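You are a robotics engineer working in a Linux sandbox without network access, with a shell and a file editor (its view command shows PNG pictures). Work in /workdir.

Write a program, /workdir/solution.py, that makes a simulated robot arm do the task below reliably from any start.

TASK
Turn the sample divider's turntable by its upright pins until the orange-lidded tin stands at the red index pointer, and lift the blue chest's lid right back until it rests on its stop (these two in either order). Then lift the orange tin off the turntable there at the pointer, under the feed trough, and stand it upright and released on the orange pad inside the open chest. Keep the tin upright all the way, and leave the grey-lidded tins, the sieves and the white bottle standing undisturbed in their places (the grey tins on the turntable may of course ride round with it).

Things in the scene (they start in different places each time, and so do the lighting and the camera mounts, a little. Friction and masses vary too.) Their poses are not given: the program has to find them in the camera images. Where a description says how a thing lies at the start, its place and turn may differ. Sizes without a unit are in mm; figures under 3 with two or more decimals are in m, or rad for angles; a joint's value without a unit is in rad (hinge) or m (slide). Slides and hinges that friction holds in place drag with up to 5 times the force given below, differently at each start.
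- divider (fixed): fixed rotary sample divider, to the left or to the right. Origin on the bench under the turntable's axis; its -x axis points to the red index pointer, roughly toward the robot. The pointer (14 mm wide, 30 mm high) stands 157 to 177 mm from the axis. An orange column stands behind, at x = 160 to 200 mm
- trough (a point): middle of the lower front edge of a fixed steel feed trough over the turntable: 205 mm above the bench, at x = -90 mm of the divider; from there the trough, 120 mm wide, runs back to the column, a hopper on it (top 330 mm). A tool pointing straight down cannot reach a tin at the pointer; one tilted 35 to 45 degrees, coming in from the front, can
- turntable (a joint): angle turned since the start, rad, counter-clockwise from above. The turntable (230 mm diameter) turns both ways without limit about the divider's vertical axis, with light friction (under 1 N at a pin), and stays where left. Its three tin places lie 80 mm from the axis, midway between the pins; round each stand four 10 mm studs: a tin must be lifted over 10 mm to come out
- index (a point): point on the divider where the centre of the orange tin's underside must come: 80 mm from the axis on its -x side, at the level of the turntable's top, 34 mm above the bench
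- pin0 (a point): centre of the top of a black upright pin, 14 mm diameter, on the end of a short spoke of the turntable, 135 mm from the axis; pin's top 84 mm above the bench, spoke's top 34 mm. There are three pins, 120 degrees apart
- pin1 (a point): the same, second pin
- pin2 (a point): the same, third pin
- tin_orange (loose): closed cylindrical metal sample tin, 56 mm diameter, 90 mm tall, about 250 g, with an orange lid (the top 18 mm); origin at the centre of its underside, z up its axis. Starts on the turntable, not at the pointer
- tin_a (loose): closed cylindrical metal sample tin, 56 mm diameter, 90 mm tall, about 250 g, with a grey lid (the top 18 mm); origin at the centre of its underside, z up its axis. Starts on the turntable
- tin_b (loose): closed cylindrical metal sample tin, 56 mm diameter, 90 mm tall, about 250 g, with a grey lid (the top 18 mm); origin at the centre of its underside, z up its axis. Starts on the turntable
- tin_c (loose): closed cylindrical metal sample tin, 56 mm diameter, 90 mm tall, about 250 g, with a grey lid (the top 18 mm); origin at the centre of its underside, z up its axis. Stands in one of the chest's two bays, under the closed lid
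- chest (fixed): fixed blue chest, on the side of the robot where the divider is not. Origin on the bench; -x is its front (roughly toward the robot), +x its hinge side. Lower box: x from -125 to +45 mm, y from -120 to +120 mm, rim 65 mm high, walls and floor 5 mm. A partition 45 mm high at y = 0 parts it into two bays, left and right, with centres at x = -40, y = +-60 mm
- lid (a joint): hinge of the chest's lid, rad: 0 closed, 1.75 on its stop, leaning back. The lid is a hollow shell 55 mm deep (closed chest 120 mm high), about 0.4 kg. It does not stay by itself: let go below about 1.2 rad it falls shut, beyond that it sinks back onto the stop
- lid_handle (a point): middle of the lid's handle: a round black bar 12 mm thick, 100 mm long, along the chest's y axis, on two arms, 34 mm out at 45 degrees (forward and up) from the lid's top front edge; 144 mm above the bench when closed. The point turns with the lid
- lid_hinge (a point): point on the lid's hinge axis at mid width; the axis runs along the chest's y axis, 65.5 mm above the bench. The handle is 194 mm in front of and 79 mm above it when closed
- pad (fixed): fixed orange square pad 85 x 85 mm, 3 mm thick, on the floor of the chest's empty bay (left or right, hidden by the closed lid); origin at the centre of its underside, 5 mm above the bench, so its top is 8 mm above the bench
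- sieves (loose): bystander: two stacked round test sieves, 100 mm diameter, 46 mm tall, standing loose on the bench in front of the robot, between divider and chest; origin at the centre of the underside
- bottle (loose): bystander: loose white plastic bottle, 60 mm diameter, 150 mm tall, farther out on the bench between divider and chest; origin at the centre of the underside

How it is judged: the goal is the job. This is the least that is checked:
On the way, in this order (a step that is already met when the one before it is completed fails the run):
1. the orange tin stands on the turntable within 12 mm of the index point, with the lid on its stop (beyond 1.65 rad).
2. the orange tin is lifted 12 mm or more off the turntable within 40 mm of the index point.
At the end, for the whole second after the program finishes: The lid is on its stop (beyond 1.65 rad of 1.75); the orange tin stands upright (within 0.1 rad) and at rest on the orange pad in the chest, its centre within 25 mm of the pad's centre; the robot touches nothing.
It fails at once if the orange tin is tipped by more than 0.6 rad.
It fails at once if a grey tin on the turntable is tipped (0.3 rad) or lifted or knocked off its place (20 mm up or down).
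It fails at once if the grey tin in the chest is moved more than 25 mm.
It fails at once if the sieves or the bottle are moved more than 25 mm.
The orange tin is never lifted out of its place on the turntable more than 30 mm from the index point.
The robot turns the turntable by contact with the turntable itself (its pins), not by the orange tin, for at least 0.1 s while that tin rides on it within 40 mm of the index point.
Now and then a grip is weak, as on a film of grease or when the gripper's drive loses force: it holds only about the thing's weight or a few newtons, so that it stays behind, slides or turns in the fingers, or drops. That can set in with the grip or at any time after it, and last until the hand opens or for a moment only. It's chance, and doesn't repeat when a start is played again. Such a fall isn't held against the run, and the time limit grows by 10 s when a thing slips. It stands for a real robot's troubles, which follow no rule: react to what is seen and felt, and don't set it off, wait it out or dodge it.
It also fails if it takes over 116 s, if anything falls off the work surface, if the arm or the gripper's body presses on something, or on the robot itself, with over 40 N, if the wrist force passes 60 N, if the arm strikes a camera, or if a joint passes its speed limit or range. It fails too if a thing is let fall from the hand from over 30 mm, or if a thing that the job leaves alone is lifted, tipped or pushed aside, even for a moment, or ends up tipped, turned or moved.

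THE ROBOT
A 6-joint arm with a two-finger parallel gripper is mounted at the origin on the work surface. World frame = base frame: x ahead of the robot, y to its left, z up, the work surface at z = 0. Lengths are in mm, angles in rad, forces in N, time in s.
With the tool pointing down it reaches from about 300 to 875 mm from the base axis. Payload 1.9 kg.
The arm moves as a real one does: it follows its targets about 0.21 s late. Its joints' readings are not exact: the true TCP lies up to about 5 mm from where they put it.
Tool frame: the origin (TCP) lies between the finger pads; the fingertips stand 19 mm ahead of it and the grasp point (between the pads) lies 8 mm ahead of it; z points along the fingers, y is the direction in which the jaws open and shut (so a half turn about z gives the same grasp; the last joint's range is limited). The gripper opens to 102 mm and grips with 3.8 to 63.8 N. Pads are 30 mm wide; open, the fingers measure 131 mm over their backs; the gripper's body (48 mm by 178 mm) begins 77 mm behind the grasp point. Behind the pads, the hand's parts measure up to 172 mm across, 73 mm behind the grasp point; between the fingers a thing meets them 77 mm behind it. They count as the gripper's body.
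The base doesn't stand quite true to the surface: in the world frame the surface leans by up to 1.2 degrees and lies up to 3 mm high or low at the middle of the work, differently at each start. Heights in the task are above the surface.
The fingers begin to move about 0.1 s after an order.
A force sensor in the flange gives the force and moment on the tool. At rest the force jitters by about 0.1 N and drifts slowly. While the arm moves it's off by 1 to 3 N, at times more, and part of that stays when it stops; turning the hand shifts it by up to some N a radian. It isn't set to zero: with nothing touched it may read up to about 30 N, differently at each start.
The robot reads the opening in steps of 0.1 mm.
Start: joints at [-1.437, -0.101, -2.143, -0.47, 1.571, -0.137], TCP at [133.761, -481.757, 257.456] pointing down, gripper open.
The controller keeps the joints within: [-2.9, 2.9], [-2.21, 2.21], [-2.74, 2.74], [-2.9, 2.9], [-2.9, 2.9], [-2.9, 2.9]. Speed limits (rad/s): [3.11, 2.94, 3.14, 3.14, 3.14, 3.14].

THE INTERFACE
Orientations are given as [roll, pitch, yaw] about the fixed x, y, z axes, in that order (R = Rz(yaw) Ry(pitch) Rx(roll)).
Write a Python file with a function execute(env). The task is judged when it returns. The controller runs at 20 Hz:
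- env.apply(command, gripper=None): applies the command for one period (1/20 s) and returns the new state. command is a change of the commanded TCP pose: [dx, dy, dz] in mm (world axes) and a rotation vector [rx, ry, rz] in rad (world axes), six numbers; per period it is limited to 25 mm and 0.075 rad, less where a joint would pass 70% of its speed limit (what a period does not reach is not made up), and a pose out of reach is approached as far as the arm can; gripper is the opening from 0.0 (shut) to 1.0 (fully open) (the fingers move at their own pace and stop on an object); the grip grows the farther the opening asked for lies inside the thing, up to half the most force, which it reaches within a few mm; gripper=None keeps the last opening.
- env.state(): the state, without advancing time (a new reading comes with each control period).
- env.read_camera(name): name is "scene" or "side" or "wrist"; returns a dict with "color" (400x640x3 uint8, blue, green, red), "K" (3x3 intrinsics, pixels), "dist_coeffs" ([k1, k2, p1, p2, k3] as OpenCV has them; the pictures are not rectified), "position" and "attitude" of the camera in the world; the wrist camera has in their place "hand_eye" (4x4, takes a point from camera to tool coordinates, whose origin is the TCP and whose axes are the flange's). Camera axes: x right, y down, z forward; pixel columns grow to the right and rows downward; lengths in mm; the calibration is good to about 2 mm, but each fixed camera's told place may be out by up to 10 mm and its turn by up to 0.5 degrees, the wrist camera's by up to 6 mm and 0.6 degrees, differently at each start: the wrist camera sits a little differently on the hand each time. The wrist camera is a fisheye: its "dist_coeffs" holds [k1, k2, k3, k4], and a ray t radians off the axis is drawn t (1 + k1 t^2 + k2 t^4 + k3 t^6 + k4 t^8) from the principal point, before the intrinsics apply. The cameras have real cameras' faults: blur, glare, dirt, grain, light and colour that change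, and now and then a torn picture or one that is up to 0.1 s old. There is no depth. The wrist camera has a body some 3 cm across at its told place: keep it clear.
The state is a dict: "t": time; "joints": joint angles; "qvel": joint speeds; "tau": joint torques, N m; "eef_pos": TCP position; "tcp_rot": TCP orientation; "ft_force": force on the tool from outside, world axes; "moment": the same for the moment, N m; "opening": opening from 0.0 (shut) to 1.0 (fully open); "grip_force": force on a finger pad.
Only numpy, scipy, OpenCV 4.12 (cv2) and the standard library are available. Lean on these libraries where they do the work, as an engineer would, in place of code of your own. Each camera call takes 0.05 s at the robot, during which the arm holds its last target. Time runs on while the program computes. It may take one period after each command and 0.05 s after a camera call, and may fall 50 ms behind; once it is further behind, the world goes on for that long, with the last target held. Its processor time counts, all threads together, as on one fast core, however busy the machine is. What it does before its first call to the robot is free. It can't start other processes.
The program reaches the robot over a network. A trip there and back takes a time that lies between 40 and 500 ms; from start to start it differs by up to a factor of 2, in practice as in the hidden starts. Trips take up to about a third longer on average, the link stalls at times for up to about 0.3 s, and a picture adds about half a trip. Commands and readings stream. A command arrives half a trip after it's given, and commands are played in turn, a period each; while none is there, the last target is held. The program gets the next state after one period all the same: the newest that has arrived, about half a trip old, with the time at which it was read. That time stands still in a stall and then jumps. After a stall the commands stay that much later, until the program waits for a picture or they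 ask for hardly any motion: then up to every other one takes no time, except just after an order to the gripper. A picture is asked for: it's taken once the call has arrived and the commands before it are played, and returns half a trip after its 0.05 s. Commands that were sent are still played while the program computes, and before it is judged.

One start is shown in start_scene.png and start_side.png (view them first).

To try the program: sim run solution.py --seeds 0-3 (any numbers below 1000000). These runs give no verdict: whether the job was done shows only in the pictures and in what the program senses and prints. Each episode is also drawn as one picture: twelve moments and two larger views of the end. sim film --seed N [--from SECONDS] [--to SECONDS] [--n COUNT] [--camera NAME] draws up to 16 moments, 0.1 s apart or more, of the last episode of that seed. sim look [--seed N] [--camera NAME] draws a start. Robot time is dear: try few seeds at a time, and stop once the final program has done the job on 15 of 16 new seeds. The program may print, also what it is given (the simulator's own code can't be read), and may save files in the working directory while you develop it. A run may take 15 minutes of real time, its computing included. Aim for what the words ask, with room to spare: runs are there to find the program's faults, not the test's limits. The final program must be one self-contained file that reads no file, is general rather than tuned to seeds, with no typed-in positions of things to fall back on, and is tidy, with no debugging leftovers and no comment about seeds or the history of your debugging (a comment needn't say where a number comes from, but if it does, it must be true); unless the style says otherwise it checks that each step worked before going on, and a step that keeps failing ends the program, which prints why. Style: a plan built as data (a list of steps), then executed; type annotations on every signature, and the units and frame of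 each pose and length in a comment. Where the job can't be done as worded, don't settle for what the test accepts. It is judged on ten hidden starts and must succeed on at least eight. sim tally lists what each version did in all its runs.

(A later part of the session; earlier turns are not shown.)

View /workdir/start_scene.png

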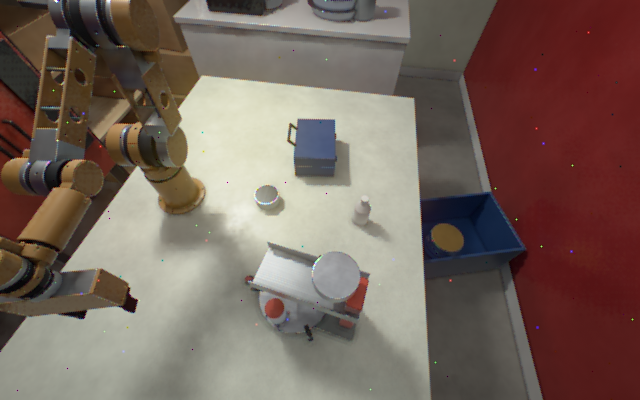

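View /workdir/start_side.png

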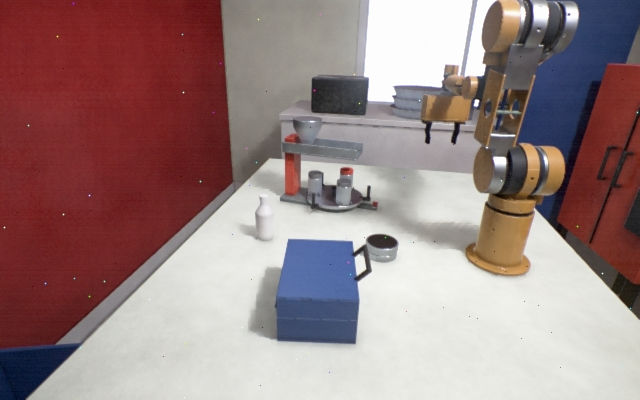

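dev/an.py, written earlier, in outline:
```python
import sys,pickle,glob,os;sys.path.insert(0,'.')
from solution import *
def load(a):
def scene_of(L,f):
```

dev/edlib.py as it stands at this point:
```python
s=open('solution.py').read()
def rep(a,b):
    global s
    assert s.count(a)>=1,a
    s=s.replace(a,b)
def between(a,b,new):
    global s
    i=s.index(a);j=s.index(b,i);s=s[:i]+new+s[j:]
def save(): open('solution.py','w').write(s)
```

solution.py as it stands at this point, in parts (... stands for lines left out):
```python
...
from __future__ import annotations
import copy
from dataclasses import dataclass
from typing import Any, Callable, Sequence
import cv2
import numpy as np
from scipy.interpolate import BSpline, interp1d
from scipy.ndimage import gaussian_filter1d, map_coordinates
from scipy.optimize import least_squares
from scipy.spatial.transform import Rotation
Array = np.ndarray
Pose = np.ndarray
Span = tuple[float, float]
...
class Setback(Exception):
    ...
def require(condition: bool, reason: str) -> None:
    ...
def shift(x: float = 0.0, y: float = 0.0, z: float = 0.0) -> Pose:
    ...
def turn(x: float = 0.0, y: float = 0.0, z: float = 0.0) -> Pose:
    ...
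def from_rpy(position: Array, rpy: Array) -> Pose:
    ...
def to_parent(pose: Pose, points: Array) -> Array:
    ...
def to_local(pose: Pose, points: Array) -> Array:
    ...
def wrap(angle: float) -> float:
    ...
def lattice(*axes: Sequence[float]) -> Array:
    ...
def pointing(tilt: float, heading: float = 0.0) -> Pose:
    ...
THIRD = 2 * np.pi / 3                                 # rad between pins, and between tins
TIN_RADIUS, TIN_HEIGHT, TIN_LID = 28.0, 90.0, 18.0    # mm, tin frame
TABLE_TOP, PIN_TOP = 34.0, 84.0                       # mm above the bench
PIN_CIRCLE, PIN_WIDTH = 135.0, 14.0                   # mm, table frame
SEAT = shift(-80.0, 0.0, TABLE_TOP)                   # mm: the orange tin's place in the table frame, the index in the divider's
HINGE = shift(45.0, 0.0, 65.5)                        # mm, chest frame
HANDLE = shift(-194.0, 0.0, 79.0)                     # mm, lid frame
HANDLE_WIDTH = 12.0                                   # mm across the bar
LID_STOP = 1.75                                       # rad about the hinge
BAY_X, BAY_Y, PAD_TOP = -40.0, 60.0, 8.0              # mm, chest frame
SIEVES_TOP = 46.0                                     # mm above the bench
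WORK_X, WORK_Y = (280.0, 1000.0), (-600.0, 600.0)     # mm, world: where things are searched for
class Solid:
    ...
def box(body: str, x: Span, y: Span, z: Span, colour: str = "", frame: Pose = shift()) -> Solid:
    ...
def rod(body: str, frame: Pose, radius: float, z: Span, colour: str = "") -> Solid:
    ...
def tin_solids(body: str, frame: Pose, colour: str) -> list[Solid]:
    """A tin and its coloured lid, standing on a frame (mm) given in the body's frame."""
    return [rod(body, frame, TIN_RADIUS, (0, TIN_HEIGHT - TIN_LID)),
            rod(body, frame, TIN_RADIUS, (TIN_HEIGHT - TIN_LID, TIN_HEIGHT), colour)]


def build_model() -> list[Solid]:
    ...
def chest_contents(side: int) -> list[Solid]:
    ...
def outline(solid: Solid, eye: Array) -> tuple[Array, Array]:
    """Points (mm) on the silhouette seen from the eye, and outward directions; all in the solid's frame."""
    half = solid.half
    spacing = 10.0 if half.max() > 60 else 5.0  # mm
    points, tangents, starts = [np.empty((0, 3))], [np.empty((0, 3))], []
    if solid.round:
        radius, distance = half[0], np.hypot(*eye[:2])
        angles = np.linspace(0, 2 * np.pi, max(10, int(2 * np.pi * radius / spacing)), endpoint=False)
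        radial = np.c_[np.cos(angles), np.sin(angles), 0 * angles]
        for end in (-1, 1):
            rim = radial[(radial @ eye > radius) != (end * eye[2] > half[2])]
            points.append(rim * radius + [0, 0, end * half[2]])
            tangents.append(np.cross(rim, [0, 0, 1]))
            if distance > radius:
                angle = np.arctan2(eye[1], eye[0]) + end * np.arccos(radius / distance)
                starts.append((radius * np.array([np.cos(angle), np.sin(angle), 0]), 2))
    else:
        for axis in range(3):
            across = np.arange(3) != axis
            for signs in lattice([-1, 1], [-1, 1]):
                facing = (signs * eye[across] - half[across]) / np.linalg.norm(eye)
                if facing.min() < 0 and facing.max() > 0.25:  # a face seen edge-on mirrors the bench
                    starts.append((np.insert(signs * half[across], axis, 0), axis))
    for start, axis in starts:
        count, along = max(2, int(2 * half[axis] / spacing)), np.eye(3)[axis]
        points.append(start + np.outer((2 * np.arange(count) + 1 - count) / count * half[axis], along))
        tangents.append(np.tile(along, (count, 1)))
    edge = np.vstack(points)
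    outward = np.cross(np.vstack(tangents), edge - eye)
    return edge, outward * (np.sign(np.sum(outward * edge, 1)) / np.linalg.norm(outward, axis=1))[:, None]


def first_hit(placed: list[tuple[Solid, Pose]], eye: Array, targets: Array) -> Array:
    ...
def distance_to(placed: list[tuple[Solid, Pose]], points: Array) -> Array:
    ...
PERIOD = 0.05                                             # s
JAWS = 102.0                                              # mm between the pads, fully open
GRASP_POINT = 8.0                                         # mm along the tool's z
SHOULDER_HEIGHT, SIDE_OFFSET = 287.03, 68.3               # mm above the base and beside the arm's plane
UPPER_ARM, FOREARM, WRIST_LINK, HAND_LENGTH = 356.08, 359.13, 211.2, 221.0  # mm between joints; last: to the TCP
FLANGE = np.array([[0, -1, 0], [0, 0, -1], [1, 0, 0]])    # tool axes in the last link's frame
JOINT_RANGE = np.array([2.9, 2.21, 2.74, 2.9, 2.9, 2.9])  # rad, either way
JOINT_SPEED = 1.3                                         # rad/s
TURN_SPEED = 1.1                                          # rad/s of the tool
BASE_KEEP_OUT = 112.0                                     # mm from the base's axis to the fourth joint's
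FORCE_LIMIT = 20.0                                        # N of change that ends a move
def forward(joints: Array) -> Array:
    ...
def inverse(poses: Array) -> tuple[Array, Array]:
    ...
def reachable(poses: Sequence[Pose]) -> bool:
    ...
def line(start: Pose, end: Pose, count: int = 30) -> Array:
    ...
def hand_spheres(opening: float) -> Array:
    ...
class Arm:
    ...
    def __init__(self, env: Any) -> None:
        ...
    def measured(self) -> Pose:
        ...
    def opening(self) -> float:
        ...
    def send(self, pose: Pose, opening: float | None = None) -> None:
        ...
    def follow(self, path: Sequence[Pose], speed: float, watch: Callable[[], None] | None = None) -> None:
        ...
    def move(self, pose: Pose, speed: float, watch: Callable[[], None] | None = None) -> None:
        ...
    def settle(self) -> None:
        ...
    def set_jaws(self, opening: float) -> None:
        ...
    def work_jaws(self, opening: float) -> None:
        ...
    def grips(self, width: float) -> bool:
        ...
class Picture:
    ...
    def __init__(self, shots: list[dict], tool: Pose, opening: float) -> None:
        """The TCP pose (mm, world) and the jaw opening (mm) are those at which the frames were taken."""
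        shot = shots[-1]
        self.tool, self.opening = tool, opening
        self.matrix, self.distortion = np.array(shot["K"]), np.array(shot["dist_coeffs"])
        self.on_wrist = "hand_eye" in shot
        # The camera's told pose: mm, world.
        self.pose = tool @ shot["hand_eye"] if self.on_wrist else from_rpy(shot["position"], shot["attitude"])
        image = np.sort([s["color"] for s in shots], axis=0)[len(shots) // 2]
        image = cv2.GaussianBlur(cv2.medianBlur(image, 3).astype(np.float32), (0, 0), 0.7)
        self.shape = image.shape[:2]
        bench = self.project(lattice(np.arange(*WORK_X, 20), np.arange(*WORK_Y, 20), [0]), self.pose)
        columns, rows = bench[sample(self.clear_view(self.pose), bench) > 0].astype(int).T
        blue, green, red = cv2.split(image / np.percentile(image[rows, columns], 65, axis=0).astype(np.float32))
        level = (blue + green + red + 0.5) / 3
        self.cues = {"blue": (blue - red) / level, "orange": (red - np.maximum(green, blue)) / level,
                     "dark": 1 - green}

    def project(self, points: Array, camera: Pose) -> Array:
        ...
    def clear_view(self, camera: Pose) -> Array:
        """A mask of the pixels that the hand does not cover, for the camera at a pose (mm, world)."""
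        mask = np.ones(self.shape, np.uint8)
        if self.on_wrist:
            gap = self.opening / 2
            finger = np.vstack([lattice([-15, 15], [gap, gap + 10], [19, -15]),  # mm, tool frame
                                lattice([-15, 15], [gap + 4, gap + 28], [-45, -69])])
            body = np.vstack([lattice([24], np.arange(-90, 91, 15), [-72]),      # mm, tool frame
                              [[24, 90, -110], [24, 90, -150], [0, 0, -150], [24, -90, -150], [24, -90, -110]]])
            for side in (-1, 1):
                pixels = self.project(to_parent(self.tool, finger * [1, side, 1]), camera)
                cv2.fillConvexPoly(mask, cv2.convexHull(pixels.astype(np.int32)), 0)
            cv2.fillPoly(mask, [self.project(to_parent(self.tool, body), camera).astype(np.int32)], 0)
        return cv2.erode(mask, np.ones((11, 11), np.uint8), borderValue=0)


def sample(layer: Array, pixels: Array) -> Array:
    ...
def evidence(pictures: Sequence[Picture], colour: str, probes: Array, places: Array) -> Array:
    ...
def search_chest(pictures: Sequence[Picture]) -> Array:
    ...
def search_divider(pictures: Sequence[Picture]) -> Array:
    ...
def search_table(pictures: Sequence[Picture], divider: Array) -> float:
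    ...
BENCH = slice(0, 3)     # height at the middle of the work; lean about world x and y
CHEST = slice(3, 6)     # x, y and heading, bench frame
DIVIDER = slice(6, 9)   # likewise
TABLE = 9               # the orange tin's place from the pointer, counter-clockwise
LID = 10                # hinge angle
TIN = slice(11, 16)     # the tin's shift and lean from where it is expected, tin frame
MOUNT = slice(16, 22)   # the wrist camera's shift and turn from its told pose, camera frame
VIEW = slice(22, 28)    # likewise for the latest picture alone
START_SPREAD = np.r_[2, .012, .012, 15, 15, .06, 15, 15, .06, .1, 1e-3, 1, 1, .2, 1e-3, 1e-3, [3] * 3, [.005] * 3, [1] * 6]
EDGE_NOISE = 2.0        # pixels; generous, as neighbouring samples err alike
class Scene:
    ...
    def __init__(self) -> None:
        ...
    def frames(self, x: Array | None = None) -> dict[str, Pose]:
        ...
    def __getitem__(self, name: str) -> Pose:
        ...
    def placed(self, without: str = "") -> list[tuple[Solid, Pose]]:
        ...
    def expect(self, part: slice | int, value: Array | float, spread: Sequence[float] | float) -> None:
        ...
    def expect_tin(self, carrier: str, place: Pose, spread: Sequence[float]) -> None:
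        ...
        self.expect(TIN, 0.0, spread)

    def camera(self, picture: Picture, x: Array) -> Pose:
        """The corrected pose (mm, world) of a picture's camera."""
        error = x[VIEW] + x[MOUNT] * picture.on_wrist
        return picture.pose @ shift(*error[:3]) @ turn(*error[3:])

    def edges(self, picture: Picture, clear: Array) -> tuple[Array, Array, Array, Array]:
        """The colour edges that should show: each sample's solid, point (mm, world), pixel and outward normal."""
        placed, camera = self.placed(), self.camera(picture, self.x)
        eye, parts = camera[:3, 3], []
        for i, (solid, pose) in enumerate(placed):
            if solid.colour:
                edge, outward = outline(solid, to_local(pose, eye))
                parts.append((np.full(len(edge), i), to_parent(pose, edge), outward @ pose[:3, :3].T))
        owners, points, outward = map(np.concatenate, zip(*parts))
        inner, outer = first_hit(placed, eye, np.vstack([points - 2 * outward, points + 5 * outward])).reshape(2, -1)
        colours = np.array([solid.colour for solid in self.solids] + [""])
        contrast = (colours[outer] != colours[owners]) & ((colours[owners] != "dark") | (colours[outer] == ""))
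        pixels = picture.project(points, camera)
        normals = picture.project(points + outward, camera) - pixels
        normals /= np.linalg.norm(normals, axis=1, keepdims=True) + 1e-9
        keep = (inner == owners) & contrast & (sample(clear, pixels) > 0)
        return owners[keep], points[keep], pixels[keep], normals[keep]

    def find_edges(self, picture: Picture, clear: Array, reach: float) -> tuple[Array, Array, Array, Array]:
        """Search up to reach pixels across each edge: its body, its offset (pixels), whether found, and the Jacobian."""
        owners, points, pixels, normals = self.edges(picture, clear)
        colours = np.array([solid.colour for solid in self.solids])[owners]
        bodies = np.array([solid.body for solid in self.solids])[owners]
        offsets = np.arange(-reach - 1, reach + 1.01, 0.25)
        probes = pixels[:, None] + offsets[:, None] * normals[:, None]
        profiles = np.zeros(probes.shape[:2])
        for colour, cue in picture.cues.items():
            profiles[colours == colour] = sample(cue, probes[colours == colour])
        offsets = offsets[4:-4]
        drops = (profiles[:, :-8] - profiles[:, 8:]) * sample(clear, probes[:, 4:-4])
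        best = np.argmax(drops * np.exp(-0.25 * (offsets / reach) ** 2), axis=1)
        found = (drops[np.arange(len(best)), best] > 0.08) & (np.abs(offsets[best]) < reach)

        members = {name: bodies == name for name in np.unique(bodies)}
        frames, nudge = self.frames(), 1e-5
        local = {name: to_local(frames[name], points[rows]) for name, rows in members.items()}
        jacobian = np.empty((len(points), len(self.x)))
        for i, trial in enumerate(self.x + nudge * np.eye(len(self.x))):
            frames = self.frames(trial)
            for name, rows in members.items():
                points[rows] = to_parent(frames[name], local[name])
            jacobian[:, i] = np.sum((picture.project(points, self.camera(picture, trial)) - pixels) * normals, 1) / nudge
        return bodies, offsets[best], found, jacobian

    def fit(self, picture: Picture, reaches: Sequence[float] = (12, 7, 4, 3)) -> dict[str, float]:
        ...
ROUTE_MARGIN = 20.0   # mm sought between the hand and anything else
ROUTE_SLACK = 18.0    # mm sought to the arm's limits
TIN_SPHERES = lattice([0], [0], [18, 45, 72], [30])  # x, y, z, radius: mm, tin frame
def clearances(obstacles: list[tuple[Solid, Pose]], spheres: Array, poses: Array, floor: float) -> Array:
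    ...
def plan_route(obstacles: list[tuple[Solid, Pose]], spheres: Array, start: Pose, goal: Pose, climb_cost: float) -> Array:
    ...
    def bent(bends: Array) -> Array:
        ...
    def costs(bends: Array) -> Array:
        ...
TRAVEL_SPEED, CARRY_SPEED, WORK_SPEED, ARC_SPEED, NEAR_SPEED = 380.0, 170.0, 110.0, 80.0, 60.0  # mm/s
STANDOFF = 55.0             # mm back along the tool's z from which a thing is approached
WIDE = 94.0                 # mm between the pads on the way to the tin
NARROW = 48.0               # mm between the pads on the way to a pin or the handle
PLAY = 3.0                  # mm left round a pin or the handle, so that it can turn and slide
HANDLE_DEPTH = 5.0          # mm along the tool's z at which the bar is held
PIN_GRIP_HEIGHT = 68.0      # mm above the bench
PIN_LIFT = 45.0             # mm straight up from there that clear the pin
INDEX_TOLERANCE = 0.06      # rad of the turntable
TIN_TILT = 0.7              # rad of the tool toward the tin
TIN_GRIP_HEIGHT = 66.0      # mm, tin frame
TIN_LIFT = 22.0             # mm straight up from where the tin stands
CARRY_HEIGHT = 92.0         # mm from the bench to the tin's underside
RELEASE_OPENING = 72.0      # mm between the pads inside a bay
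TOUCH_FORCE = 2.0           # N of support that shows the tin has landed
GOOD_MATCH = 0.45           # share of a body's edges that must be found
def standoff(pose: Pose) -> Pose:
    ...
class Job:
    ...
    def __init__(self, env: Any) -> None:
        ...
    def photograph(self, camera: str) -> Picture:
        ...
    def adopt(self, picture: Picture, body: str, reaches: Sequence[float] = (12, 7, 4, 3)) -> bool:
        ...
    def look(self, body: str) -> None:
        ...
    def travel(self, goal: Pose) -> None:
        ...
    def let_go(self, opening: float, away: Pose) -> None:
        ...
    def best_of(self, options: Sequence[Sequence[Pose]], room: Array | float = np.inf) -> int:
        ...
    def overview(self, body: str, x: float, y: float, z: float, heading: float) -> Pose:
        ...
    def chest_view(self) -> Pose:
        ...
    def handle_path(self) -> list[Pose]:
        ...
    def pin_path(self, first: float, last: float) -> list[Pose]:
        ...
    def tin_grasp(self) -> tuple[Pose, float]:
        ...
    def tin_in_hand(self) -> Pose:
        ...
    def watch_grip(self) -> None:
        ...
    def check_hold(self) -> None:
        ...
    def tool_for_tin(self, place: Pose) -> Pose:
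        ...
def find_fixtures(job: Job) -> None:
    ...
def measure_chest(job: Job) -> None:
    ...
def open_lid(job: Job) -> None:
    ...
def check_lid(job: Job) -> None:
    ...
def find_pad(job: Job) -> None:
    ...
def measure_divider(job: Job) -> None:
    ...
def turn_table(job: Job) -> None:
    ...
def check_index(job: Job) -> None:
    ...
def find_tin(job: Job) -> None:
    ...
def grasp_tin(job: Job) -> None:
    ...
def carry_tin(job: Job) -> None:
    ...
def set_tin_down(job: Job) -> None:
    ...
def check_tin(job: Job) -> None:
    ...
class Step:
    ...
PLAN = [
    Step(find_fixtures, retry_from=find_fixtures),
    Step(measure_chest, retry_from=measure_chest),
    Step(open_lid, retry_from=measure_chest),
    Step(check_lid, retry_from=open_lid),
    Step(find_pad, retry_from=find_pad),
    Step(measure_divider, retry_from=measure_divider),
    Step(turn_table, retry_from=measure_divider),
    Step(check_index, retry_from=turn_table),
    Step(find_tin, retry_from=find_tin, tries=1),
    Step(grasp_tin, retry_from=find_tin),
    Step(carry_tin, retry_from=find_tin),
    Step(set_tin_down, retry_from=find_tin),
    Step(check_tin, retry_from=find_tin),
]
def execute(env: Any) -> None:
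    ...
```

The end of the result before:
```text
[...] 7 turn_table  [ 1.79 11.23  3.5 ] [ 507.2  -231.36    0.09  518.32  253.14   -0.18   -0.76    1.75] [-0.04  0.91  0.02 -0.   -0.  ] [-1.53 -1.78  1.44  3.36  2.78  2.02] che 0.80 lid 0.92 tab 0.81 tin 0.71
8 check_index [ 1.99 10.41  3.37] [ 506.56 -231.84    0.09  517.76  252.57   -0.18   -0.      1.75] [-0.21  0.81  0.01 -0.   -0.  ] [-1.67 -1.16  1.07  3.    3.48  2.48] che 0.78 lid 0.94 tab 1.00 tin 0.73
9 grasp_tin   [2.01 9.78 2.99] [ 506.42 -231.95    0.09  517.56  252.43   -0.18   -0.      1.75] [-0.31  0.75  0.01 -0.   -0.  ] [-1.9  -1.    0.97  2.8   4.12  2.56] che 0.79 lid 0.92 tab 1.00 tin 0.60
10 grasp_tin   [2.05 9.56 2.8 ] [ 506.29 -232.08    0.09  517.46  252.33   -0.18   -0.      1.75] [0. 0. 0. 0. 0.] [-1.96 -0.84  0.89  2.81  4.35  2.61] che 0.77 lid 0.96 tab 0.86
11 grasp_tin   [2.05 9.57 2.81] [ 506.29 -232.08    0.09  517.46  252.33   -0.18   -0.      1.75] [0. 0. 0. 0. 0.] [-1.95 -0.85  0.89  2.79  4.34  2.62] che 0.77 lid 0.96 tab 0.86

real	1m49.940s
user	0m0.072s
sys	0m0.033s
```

```bash
cd /workdir; python3 dev/an.py -1 p 3,4,6,7,8,9,10;python3 dev/an.py -1 s 44 50 3; python3 - <<'E'
import sys;sys.path.insert(0,'dev')
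from an import *
L=load('-1');cv2.imwrite('pics/b.png',np.vstack([np.hstack([L['pics'][i][0][1]['color'] for i in r]) for r in ((-4,-3),(-2,-1))]))
E
```

View /workdir/pics/a.png

View /workdir/pics/b.png

```text
44.03 grasp_ti [404.  273.1 149.8] [ 13.1  -2.2 -16.7] [ -1.4   8.2 -28.2] 94.0 0.0 
44.17 grasp_ti [407.7 271.8 144.2] [ 15.   -1.9 -18.1] [ -0.9   9.6 -28.4] 94.0 0.0 
44.33 grasp_ti [411.9 271.3 140.3] [ 16.4  -2.3 -21.1] [ -1.6   9.  -28.5] 94.0 0.0 
44.48 grasp_ti [417.1 270.5 133.8] [ 15.7  -2.2 -20.2] [ -1.3   9.5 -28.7] 94.0 0.0 
44.62 grasp_ti [422.3 269.6 127.2] [ 12.   -1.6 -15.5] [ -1.    8.6 -28.6] 94.0 0.0 
44.77 grasp_ti [427.9 268.6 120.2] [ 6.5 -0.6 -8.5] [ -1.5   8.9 -29. ] 94.0 0.0 
44.92 grasp_ti [431.6 267.8 115.2] [ 2.7  0.1 -3.6] [ -1.1   9.5 -29. ] 94.0 0.0 
45.06 grasp_ti [433.5 267.6 113.1] [ 0.9  0.4 -1.5] [ -1.5   8.6 -28.5] 94.0 0.0 
45.23 grasp_ti [434.2 267.7 112.8] [ 0.1  0.3 -1.2] [ -1.5   8.6 -28.9] 94.0 0.0 
46.41 grasp_ti [434.4 267.6 112.2] [-0.1  0.4 -0.5] [ -1.4   8.8 -28.9] 94.0 0.0 
46.57 grasp_ti [434.4 267.6 112.2] [-0.1  0.4 -0.5] [ -1.5   9.  -28.4] 89.1 0.0 
46.72 grasp_ti [434.5 267.6 112.2] [-0.1  0.4 -0.6] [ -1.8   8.9 -28.4] 55.6 31.9 
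46.86 grasp_ti [434.4 267.6 112.2] [-0.1  0.4 -0.6] [ -1.1   8.4 -28.7] 55.6 31.9 
47.02 grasp_ti [434.4 267.6 112.2] [-0.1  0.4 -0.6] [ -1.4   8.7 -29. ] 55.6 31.9 
47.16 grasp_ti [434.4 267.6 112.2] [-0.1  0.4  0.4] [ -1.2   8.5 -28.9] 55.6 31.9 
47.30 grasp_ti [434.4 267.6 112.2] [-0.   0.4  5.8] [ -1.4   8.7 -29. ] 55.6 31.9 
47.47 grasp_ti [434.4 267.7 112.3] [-0.   0.3 14.1] [ -1.4   8.9 -32. ] 55.6 31.9 
47.61 grasp_ti [434.3 267.6 115.5] [ 0.1  0.4 16.7] [ -1.6   8.9 -32.4] 55.6 31.9 
47.77 grasp_ti [434.6 267.8 123.8] [-0.2  0.2  9.8] [ -1.1   9.1 -32. ] 55.6 31.9 
47.91 grasp_ti [434.7 267.9 130.3] [-0.4  0.1  3.3] [ -0.4   9.2 -31.8] 55.6 31.9 
48.06 grasp_ti [434.6 267.7 133.3] [-0.3  0.2  0.3] [ -0.6   8.7 -31.6] 55.6 31.9 
48.21 grasp_ti [434.4 267.5 133.5] [-0.   0.4  0.1] [ -1.    8.5 -31.8] 55.6 31.9 
49.46 find_tin [434.4 267.5 134.2] [-0.1  0.4 -0.6] [ -0.9   8.9 -31.9] 55.6 31.9 
49.61 find_tin [434.4 267.5 134.2] [-0.1  0.4 -0.6] [ -0.8   8.8 -31.6] 55.6 31.9 
49.76 find_tin [434.6 267.4 134.4] [-0.2  0.6 -0.8] [ -1.    9.  -28.9] 70.3 0.0 
49.91 find_tin [434.6 267.4 134.5] [-0.2  0.6 -0.9] [ -0.8   9.1 -29.2] 72.0 0.0
```

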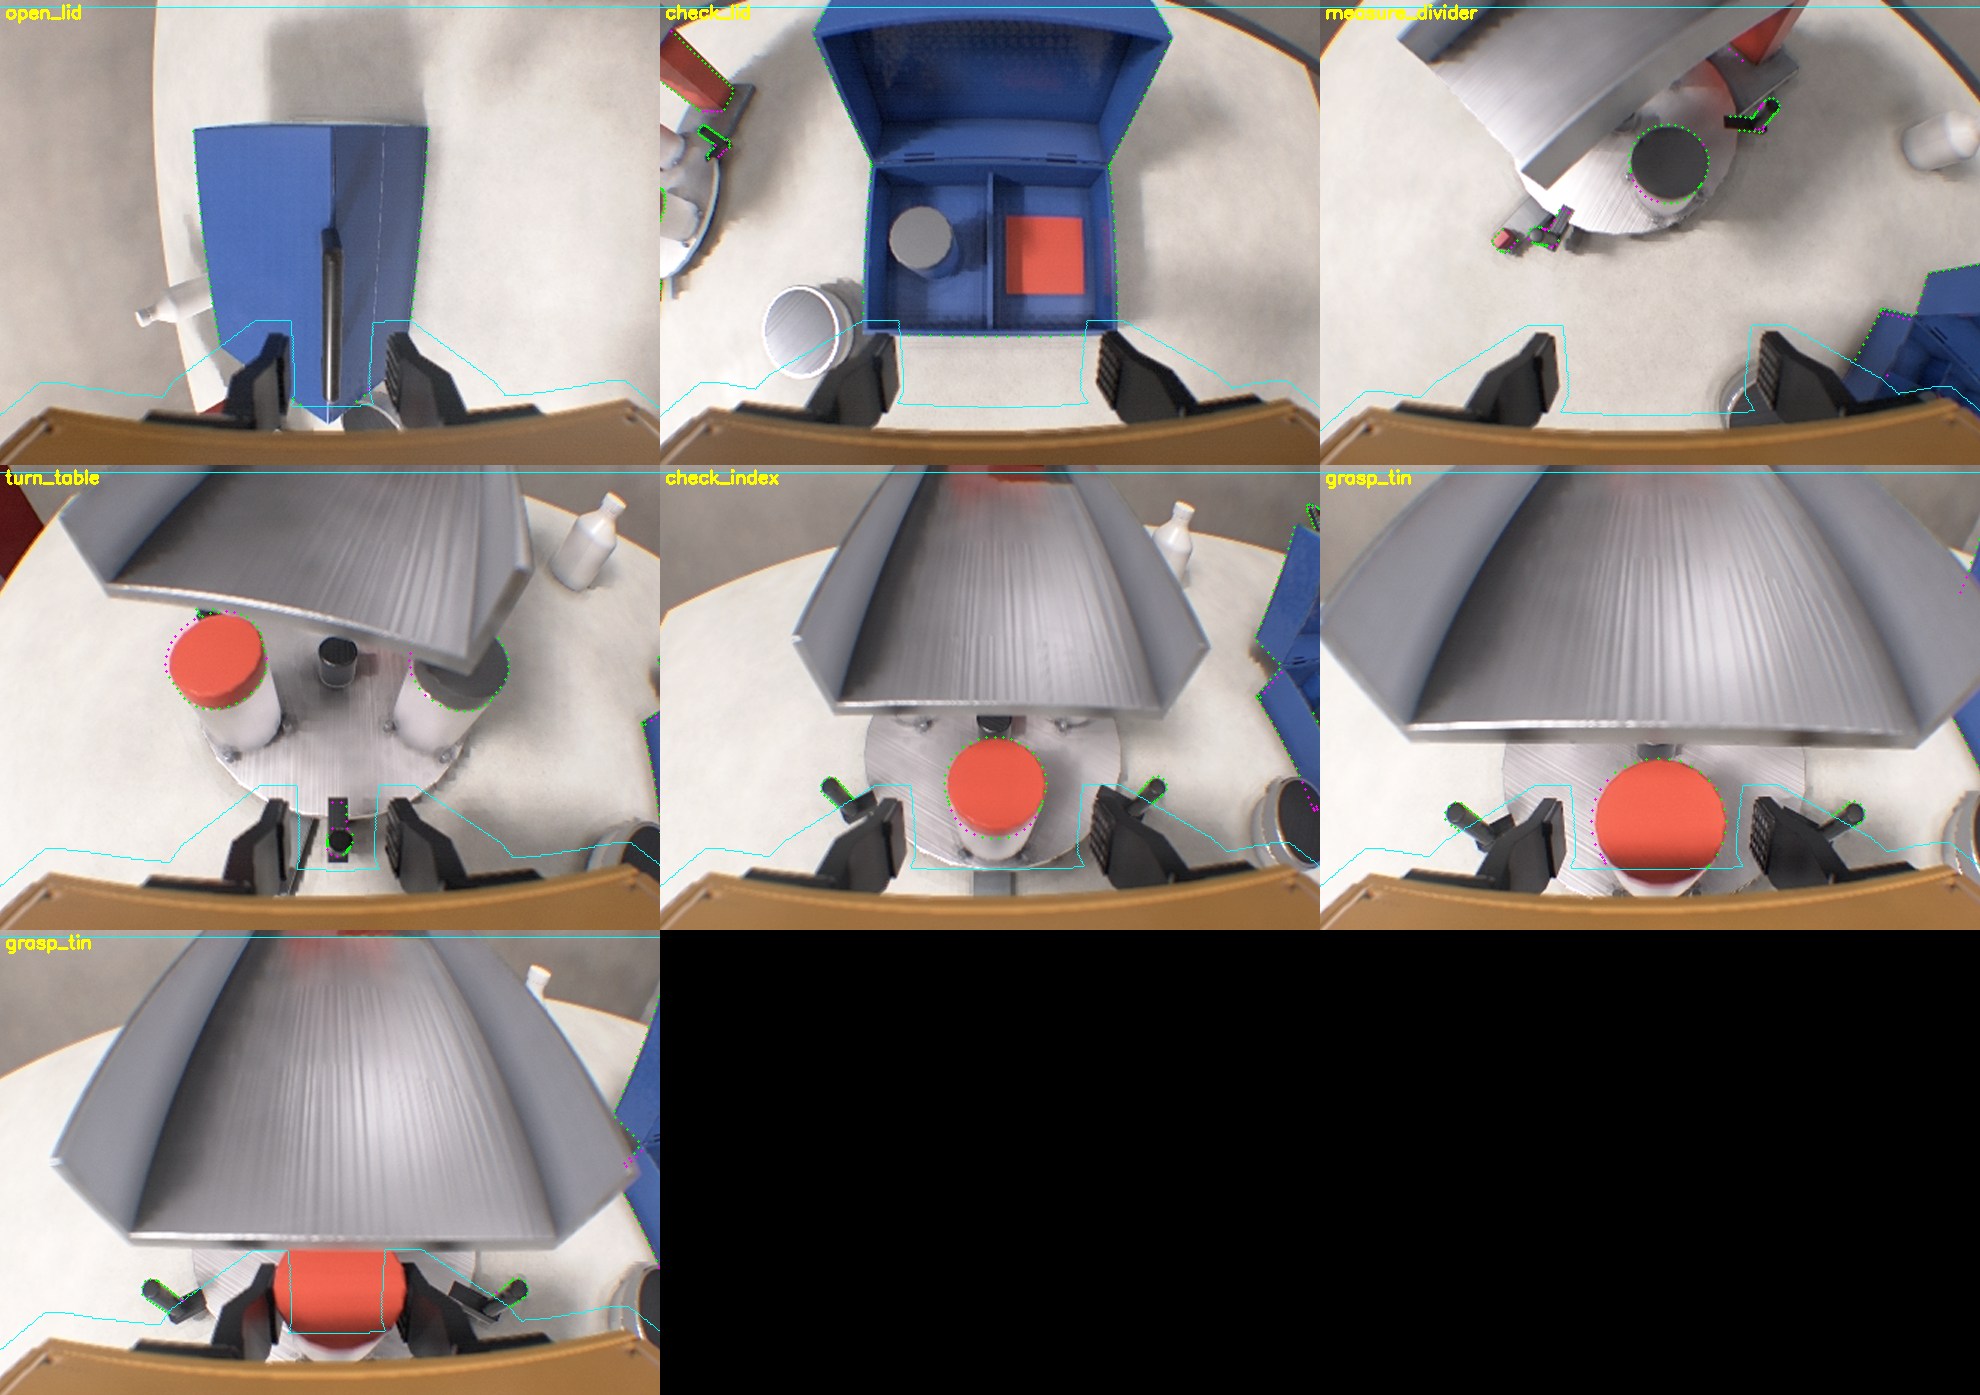

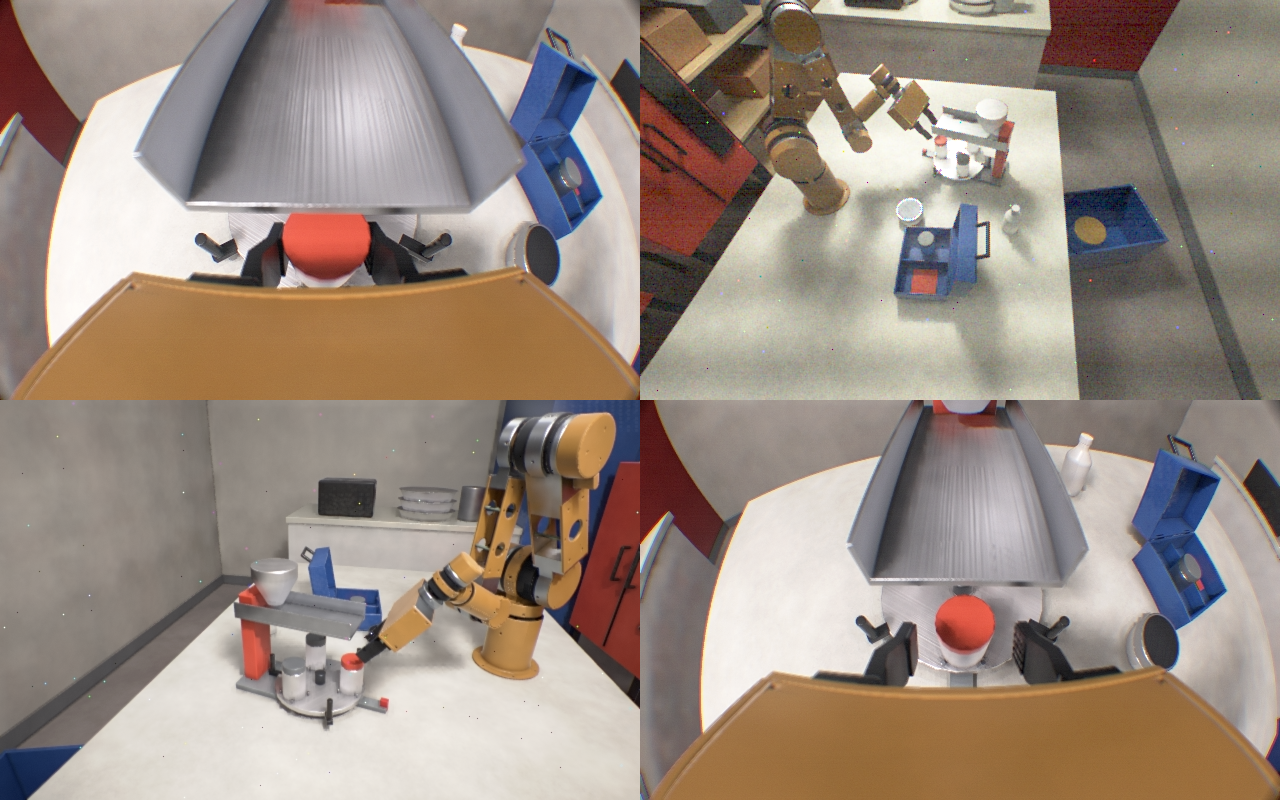

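```bash
cd /workdir; python3 - <<'E'
import sys;sys.path.insert(0,'dev')
from edlib import *
between('            finger = np.vstack','            for side in (-1, 1):\n                pixels','''            finger = np.vstack([lattice([-15, 15], [gap + 1, gap + 8], [19, -11]),  # mm, tool frame
                                lattice([-15, 15], [gap + 10, gap + 26], [-45, -69])])
            body = np.vstack([lattice([21], np.arange(-90, 91, 15), [-76]),         # mm, tool frame
                              [[24, 90, -110], [24, 90, -150], [0, 0, -150], [24, -90, -150], [24, -90, -110]]])
''')
rep('np.ones((11, 11), np.uint8)','np.ones((5, 5), np.uint8)')
save()
E
python3 - <<'E'
import sys;sys.path.insert(0,'dev')
from an import *
L=load('-1');I=[]
for i,(x,y) in ((7,(200,80)),(8,(260,160)),(9,(260,170)),(10,(260,170))):
    f=L['fits'][i];im=draw(L,f,5);I.append(im[y*5:(y+130)*5,(x-100)*5:(x+40)*5])
cv2.imwrite('pics/a.png',np.vstack([np.hstack(I[:2]),np.hstack(I[2:])]))
E
```

View /workdir/pics/a.png

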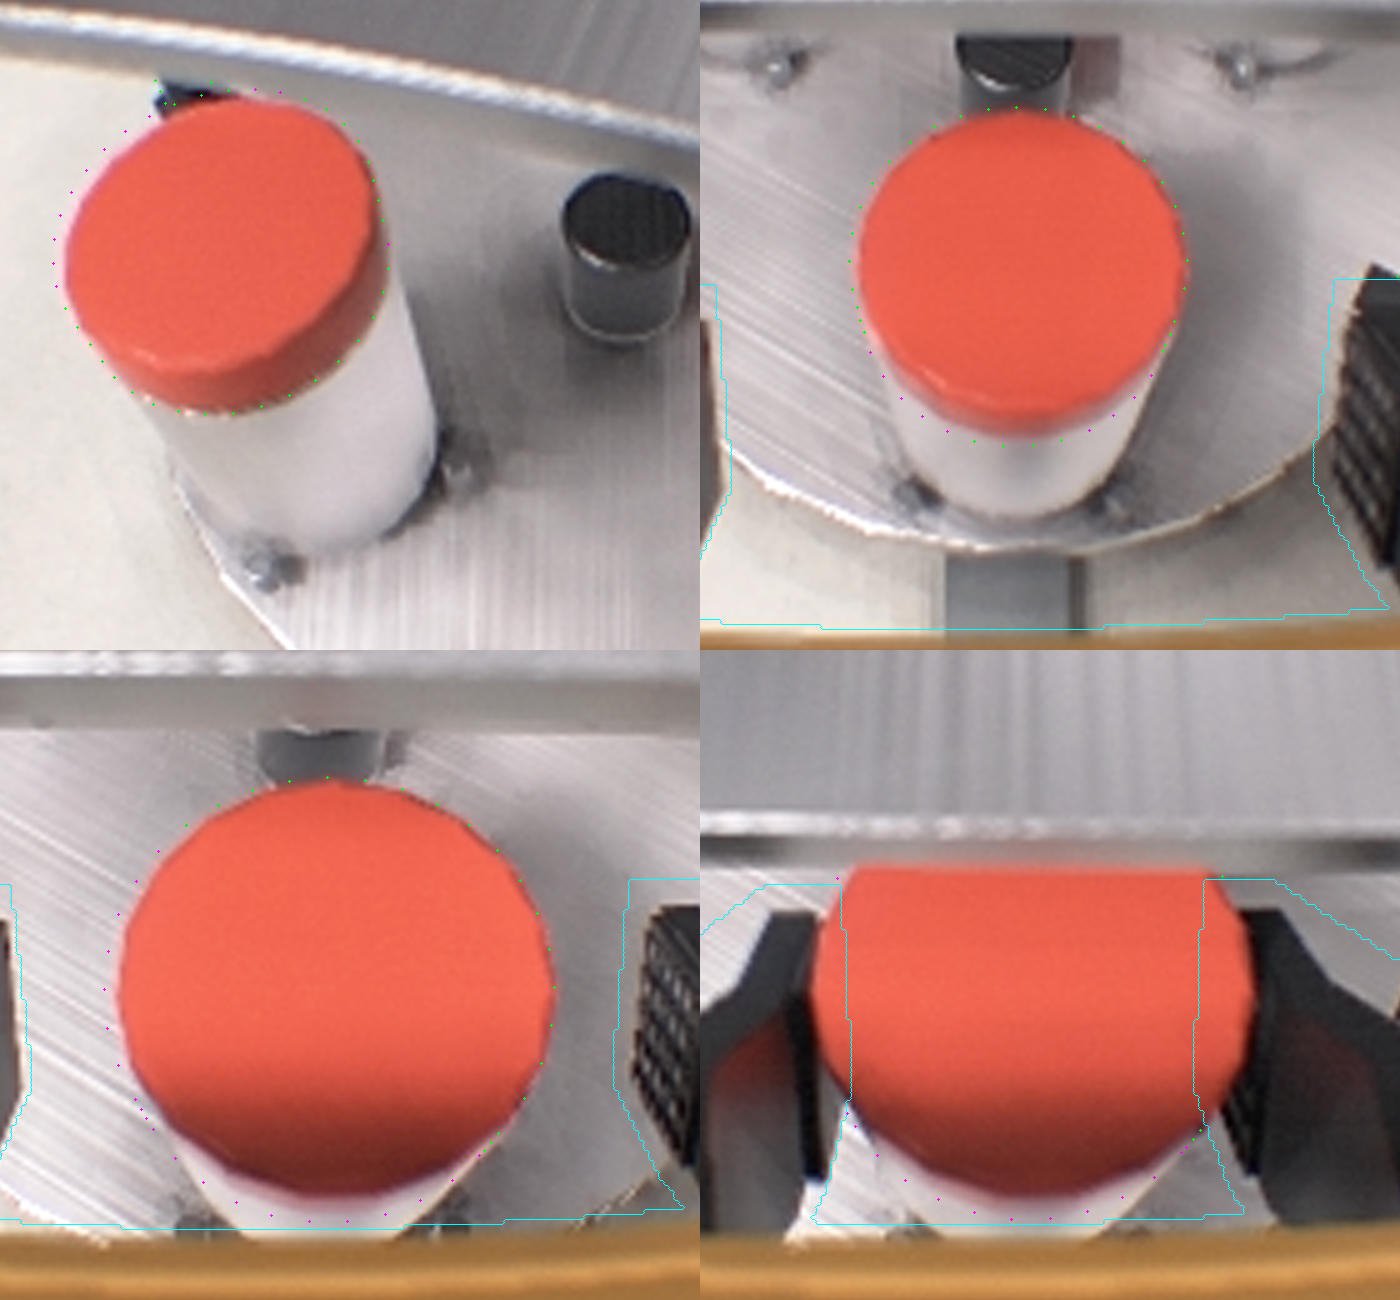

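```bash
cd /workdir; python3 - <<'E'
import sys;sys.path.insert(0,'dev')
from edlib import *
between('        for end in (-1, 1):\n            rim','            points.append(rim','''        facing = (radial @ eye - radius) / np.linalg.norm(eye)
        for end in (-1, 1):
            rim = radial[facing < 0.2 if end * eye[2] > half[2] else facing > 0.35]
''')
rep('''    half = solid.half
    spacing''','''    half = solid.half  # faces seen nearly edge-on mirror their surroundings, and do not count as seen
    spacing''')
rep('> 0.25:  # a face seen edge-on mirrors the bench','> 0.25:')
rep('rod(body, frame, TIN_RADIUS, (TIN_HEIGHT - TIN_LID, TIN_HEIGHT), colour)]','rod(body, frame, TIN_RADIUS - 0.7, (TIN_HEIGHT - TIN_LID, TIN_HEIGHT), colour)]  # less its bevel')
rep('''        """A mask of the pixels that the hand does not cover, for the camera at a pose (mm, world)."""
        mask = np.ones(self.shape, np.uint8)''','''        """For the camera at a pose (mm, world), a mask: 0 on the hand's body, 1 on the fingers, else 2."""
        mask = np.full(self.shape, 2, np.uint8)''')
rep('cv2.convexHull(pixels.astype(np.int32)), 0)','cv2.convexHull(pixels.astype(np.int32)), 1)')
rep('sample(self.clear_view(self.pose), bench) > 0]','sample(self.clear_view(self.pose), bench) > 1]')
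rep('''        keep = (inner == owners) & contrast & (sample(clear, pixels) > 0)
''','''        keep = (inner == owners) & contrast & (sample(clear, pixels) > self.hidden_below(owners))
''')
rep('* sample(clear, probes[:, 4:-4])','* (sample(clear, probes[:, 4:-4]) > self.hidden_below(owners)[:, None])')
rep('''    def edges(self''','''    def hidden_below(self, owners: Array) -> Array:
        """The mask value up to which these solids are hidden: the fingers do not hide the lid of a tin they hold."""
        return np.array([0 if (solid.body, self.tin_on) == ("tin", "tool") else 1 for solid in self.solids])[owners]

    def edges(self''')
save()
E
cat > dev/replay.py <<'E'
import sys;sys.path.insert(0,'dev')
from an import *
def replay(L,verbose=True):
  S=Scene();S.x=L['fits'][0]['pre'][0].copy();last=None
  for i,f in enumerate(L['fits']):
    x0,c0=f['pre']
    for part in (LID,TABLE,TIN):
        idx=np.atleast_1d(np.arange(28)[part])
        if i and np.all(c0[idx][:,0]==0): S.expect(part,x0[idx],np.sqrt(c0[idx,idx]))
    S.tin_on,S.tin_at=f['on'],f['at']
    if f['n']>len(S.solids): S.solids=S.solids+chest_contents(np.sign(f['pad']))
    r=S.fit(Picture(*L['pics'][f['pic']]),f['reaches']);x=f['x']=S.x.copy()
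    if verbose: print(i,f['step'][:11].ljust(11),x[:3]*[1,1e3,1e3],x[3:11],x[11:16],x[16:22]*[1,1,1,1e3,1e3,1e3],' '.join('%s %.2f'%(k[:3],v) for k,v in r.items() if v))
  return S
if __name__=='__main__':
  L=load(sys.argv[1]);replay(L);I=[]
  for i,(x,y) in ((7,(200,80)),(8,(260,160)),(9,(260,170)),(10,(260,170))):
    f=L['fits'][i];im=draw(L,f,5);I.append(im[y*5:(y+130)*5,(x-100)*5:(x+40)*5])
  cv2.imwrite('pics/a.png',np.vstack([np.hstack(I[:2]),np.hstack(I[2:])]))
E
python3 dev/replay.py -1
```

View /workdir/pics/a.png

```text
0 find_fixtur [0.24 0.94 2.53] [ 504.11 -225.43    0.1   514.89  265.35   -0.17   -0.77   -0.  ] [-0. -0. -0. -0. -0.] [-0. -0. -0. -0. -0. -0.] lid 0.99 div 1.00 tab 0.74
1 find_fixtur [ 0.07 11.09  2.89] [ 504.84 -229.01    0.09  514.18  257.17   -0.17   -0.77   -0.  ] [ 0.17  0.22  0.   -0.    0.  ] [0. 0. 0. 0. 0. 0.] che 0.55 lid 0.99 div 0.74 tab 0.93 tin 0.89
2 measure_che [ 0.7  11.53  4.89] [ 503.92 -230.4     0.09  513.57  255.02   -0.18   -0.77    0.  ] [ 0.09  0.29  0.   -0.    0.  ] [-1.13 -0.31  1.57 -0.18  1.28 -1.41] lid 0.95 div 0.71 tab 0.97 tin 0.95
3 open_lid    [ 1.32 10.84  4.28] [ 506.06 -230.83    0.09  515.44  254.52   -0.18   -0.77   -0.  ] [ 0.09  0.28  0.   -0.    0.  ] [-0.65 -1.93  1.14  1.26  2.31 -1.9 ] che 1.00 lid 0.97
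4 check_lid   [ 1.47 11.03  4.31] [ 506.16 -230.84    0.09  515.43  254.05   -0.18   -0.76    1.76] [ 0.08  0.37  0.01 -0.    0.  ] [-0.87 -1.99  1.35  1.04  2.58 -1.76] che 0.98 lid 1.00 div 0.68 tab 0.96 tin 0.87
5 find_pad    [ 1.54 11.06  4.27] [ 506.23 -230.81    0.09  515.44  253.97   -0.18   -0.76    1.76] [ 0.04  0.45  0.01 -0.   -0.  ] [-0.93 -2.    1.42  0.93  2.54 -1.73] che 1.00 lid 1.00 div 0.76 tab 0.96 tin 0.82
6 measure_div [ 1.09 11.53  3.32] [ 508.18 -230.47    0.09  517.94  253.62   -0.18   -0.76    1.76] [ 0.07  0.44  0.01 -0.   -0.  ] [-1.7  -3.65  2.21  1.23  2.6  -0.25] che 0.74 lid 0.93 div 0.41 tab 0.84
7 turn_table  [ 1.82 11.06  3.04] [ 507.58 -231.07    0.09  518.39  252.88   -0.18   -0.76    1.76] [ 0.11  0.49  0.01 -0.    0.  ] [-1.92 -2.55  1.46  2.32  3.23  2.06] che 0.81 lid 0.92 tab 0.91 tin 0.94
8 check_index [ 2.21 10.75  3.25] [ 507.01 -231.33    0.09  517.93  252.53   -0.18   -0.      1.75] [-0.03  0.35  0.   -0.   -0.  ] [-2.04 -2.04  0.98  2.03  3.55  2.54] che 0.78 lid 0.95 tab 0.92 tin 1.00
9 grasp_tin   [ 2.31 10.17  3.08] [ 506.85 -231.49    0.09  517.86  252.37   -0.18   -0.      1.75] [ 0.03  0.24 -0.   -0.   -0.  ] [-2.21 -1.88  0.76  1.93  4.08  2.78] che 0.80 lid 0.93 tab 0.95 tin 1.00
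10 grasp_tin   [ 2.41 10.08  2.87] [ 506.73 -231.56    0.09  517.8   252.32   -0.18   -0.      1.75] [ 0.22 -0.05  4.53  0.    0.  ] [-2.25 -1.71  0.65  2.01  4.21  2.87] che 0.77 lid 0.96 tab 0.89 tin 0.90
11 grasp_tin   [ 2.48 10.    2.67] [ 506.65 -231.62    0.09  517.76  252.28   -0.18   -0.      1.75] [ 0.16 -0.04  4.6   0.    0.  ] [-2.29 -1.59  0.59  2.07  4.31  2.92] che 0.77 lid 0.97 tab 0.90 tin 0.90
```

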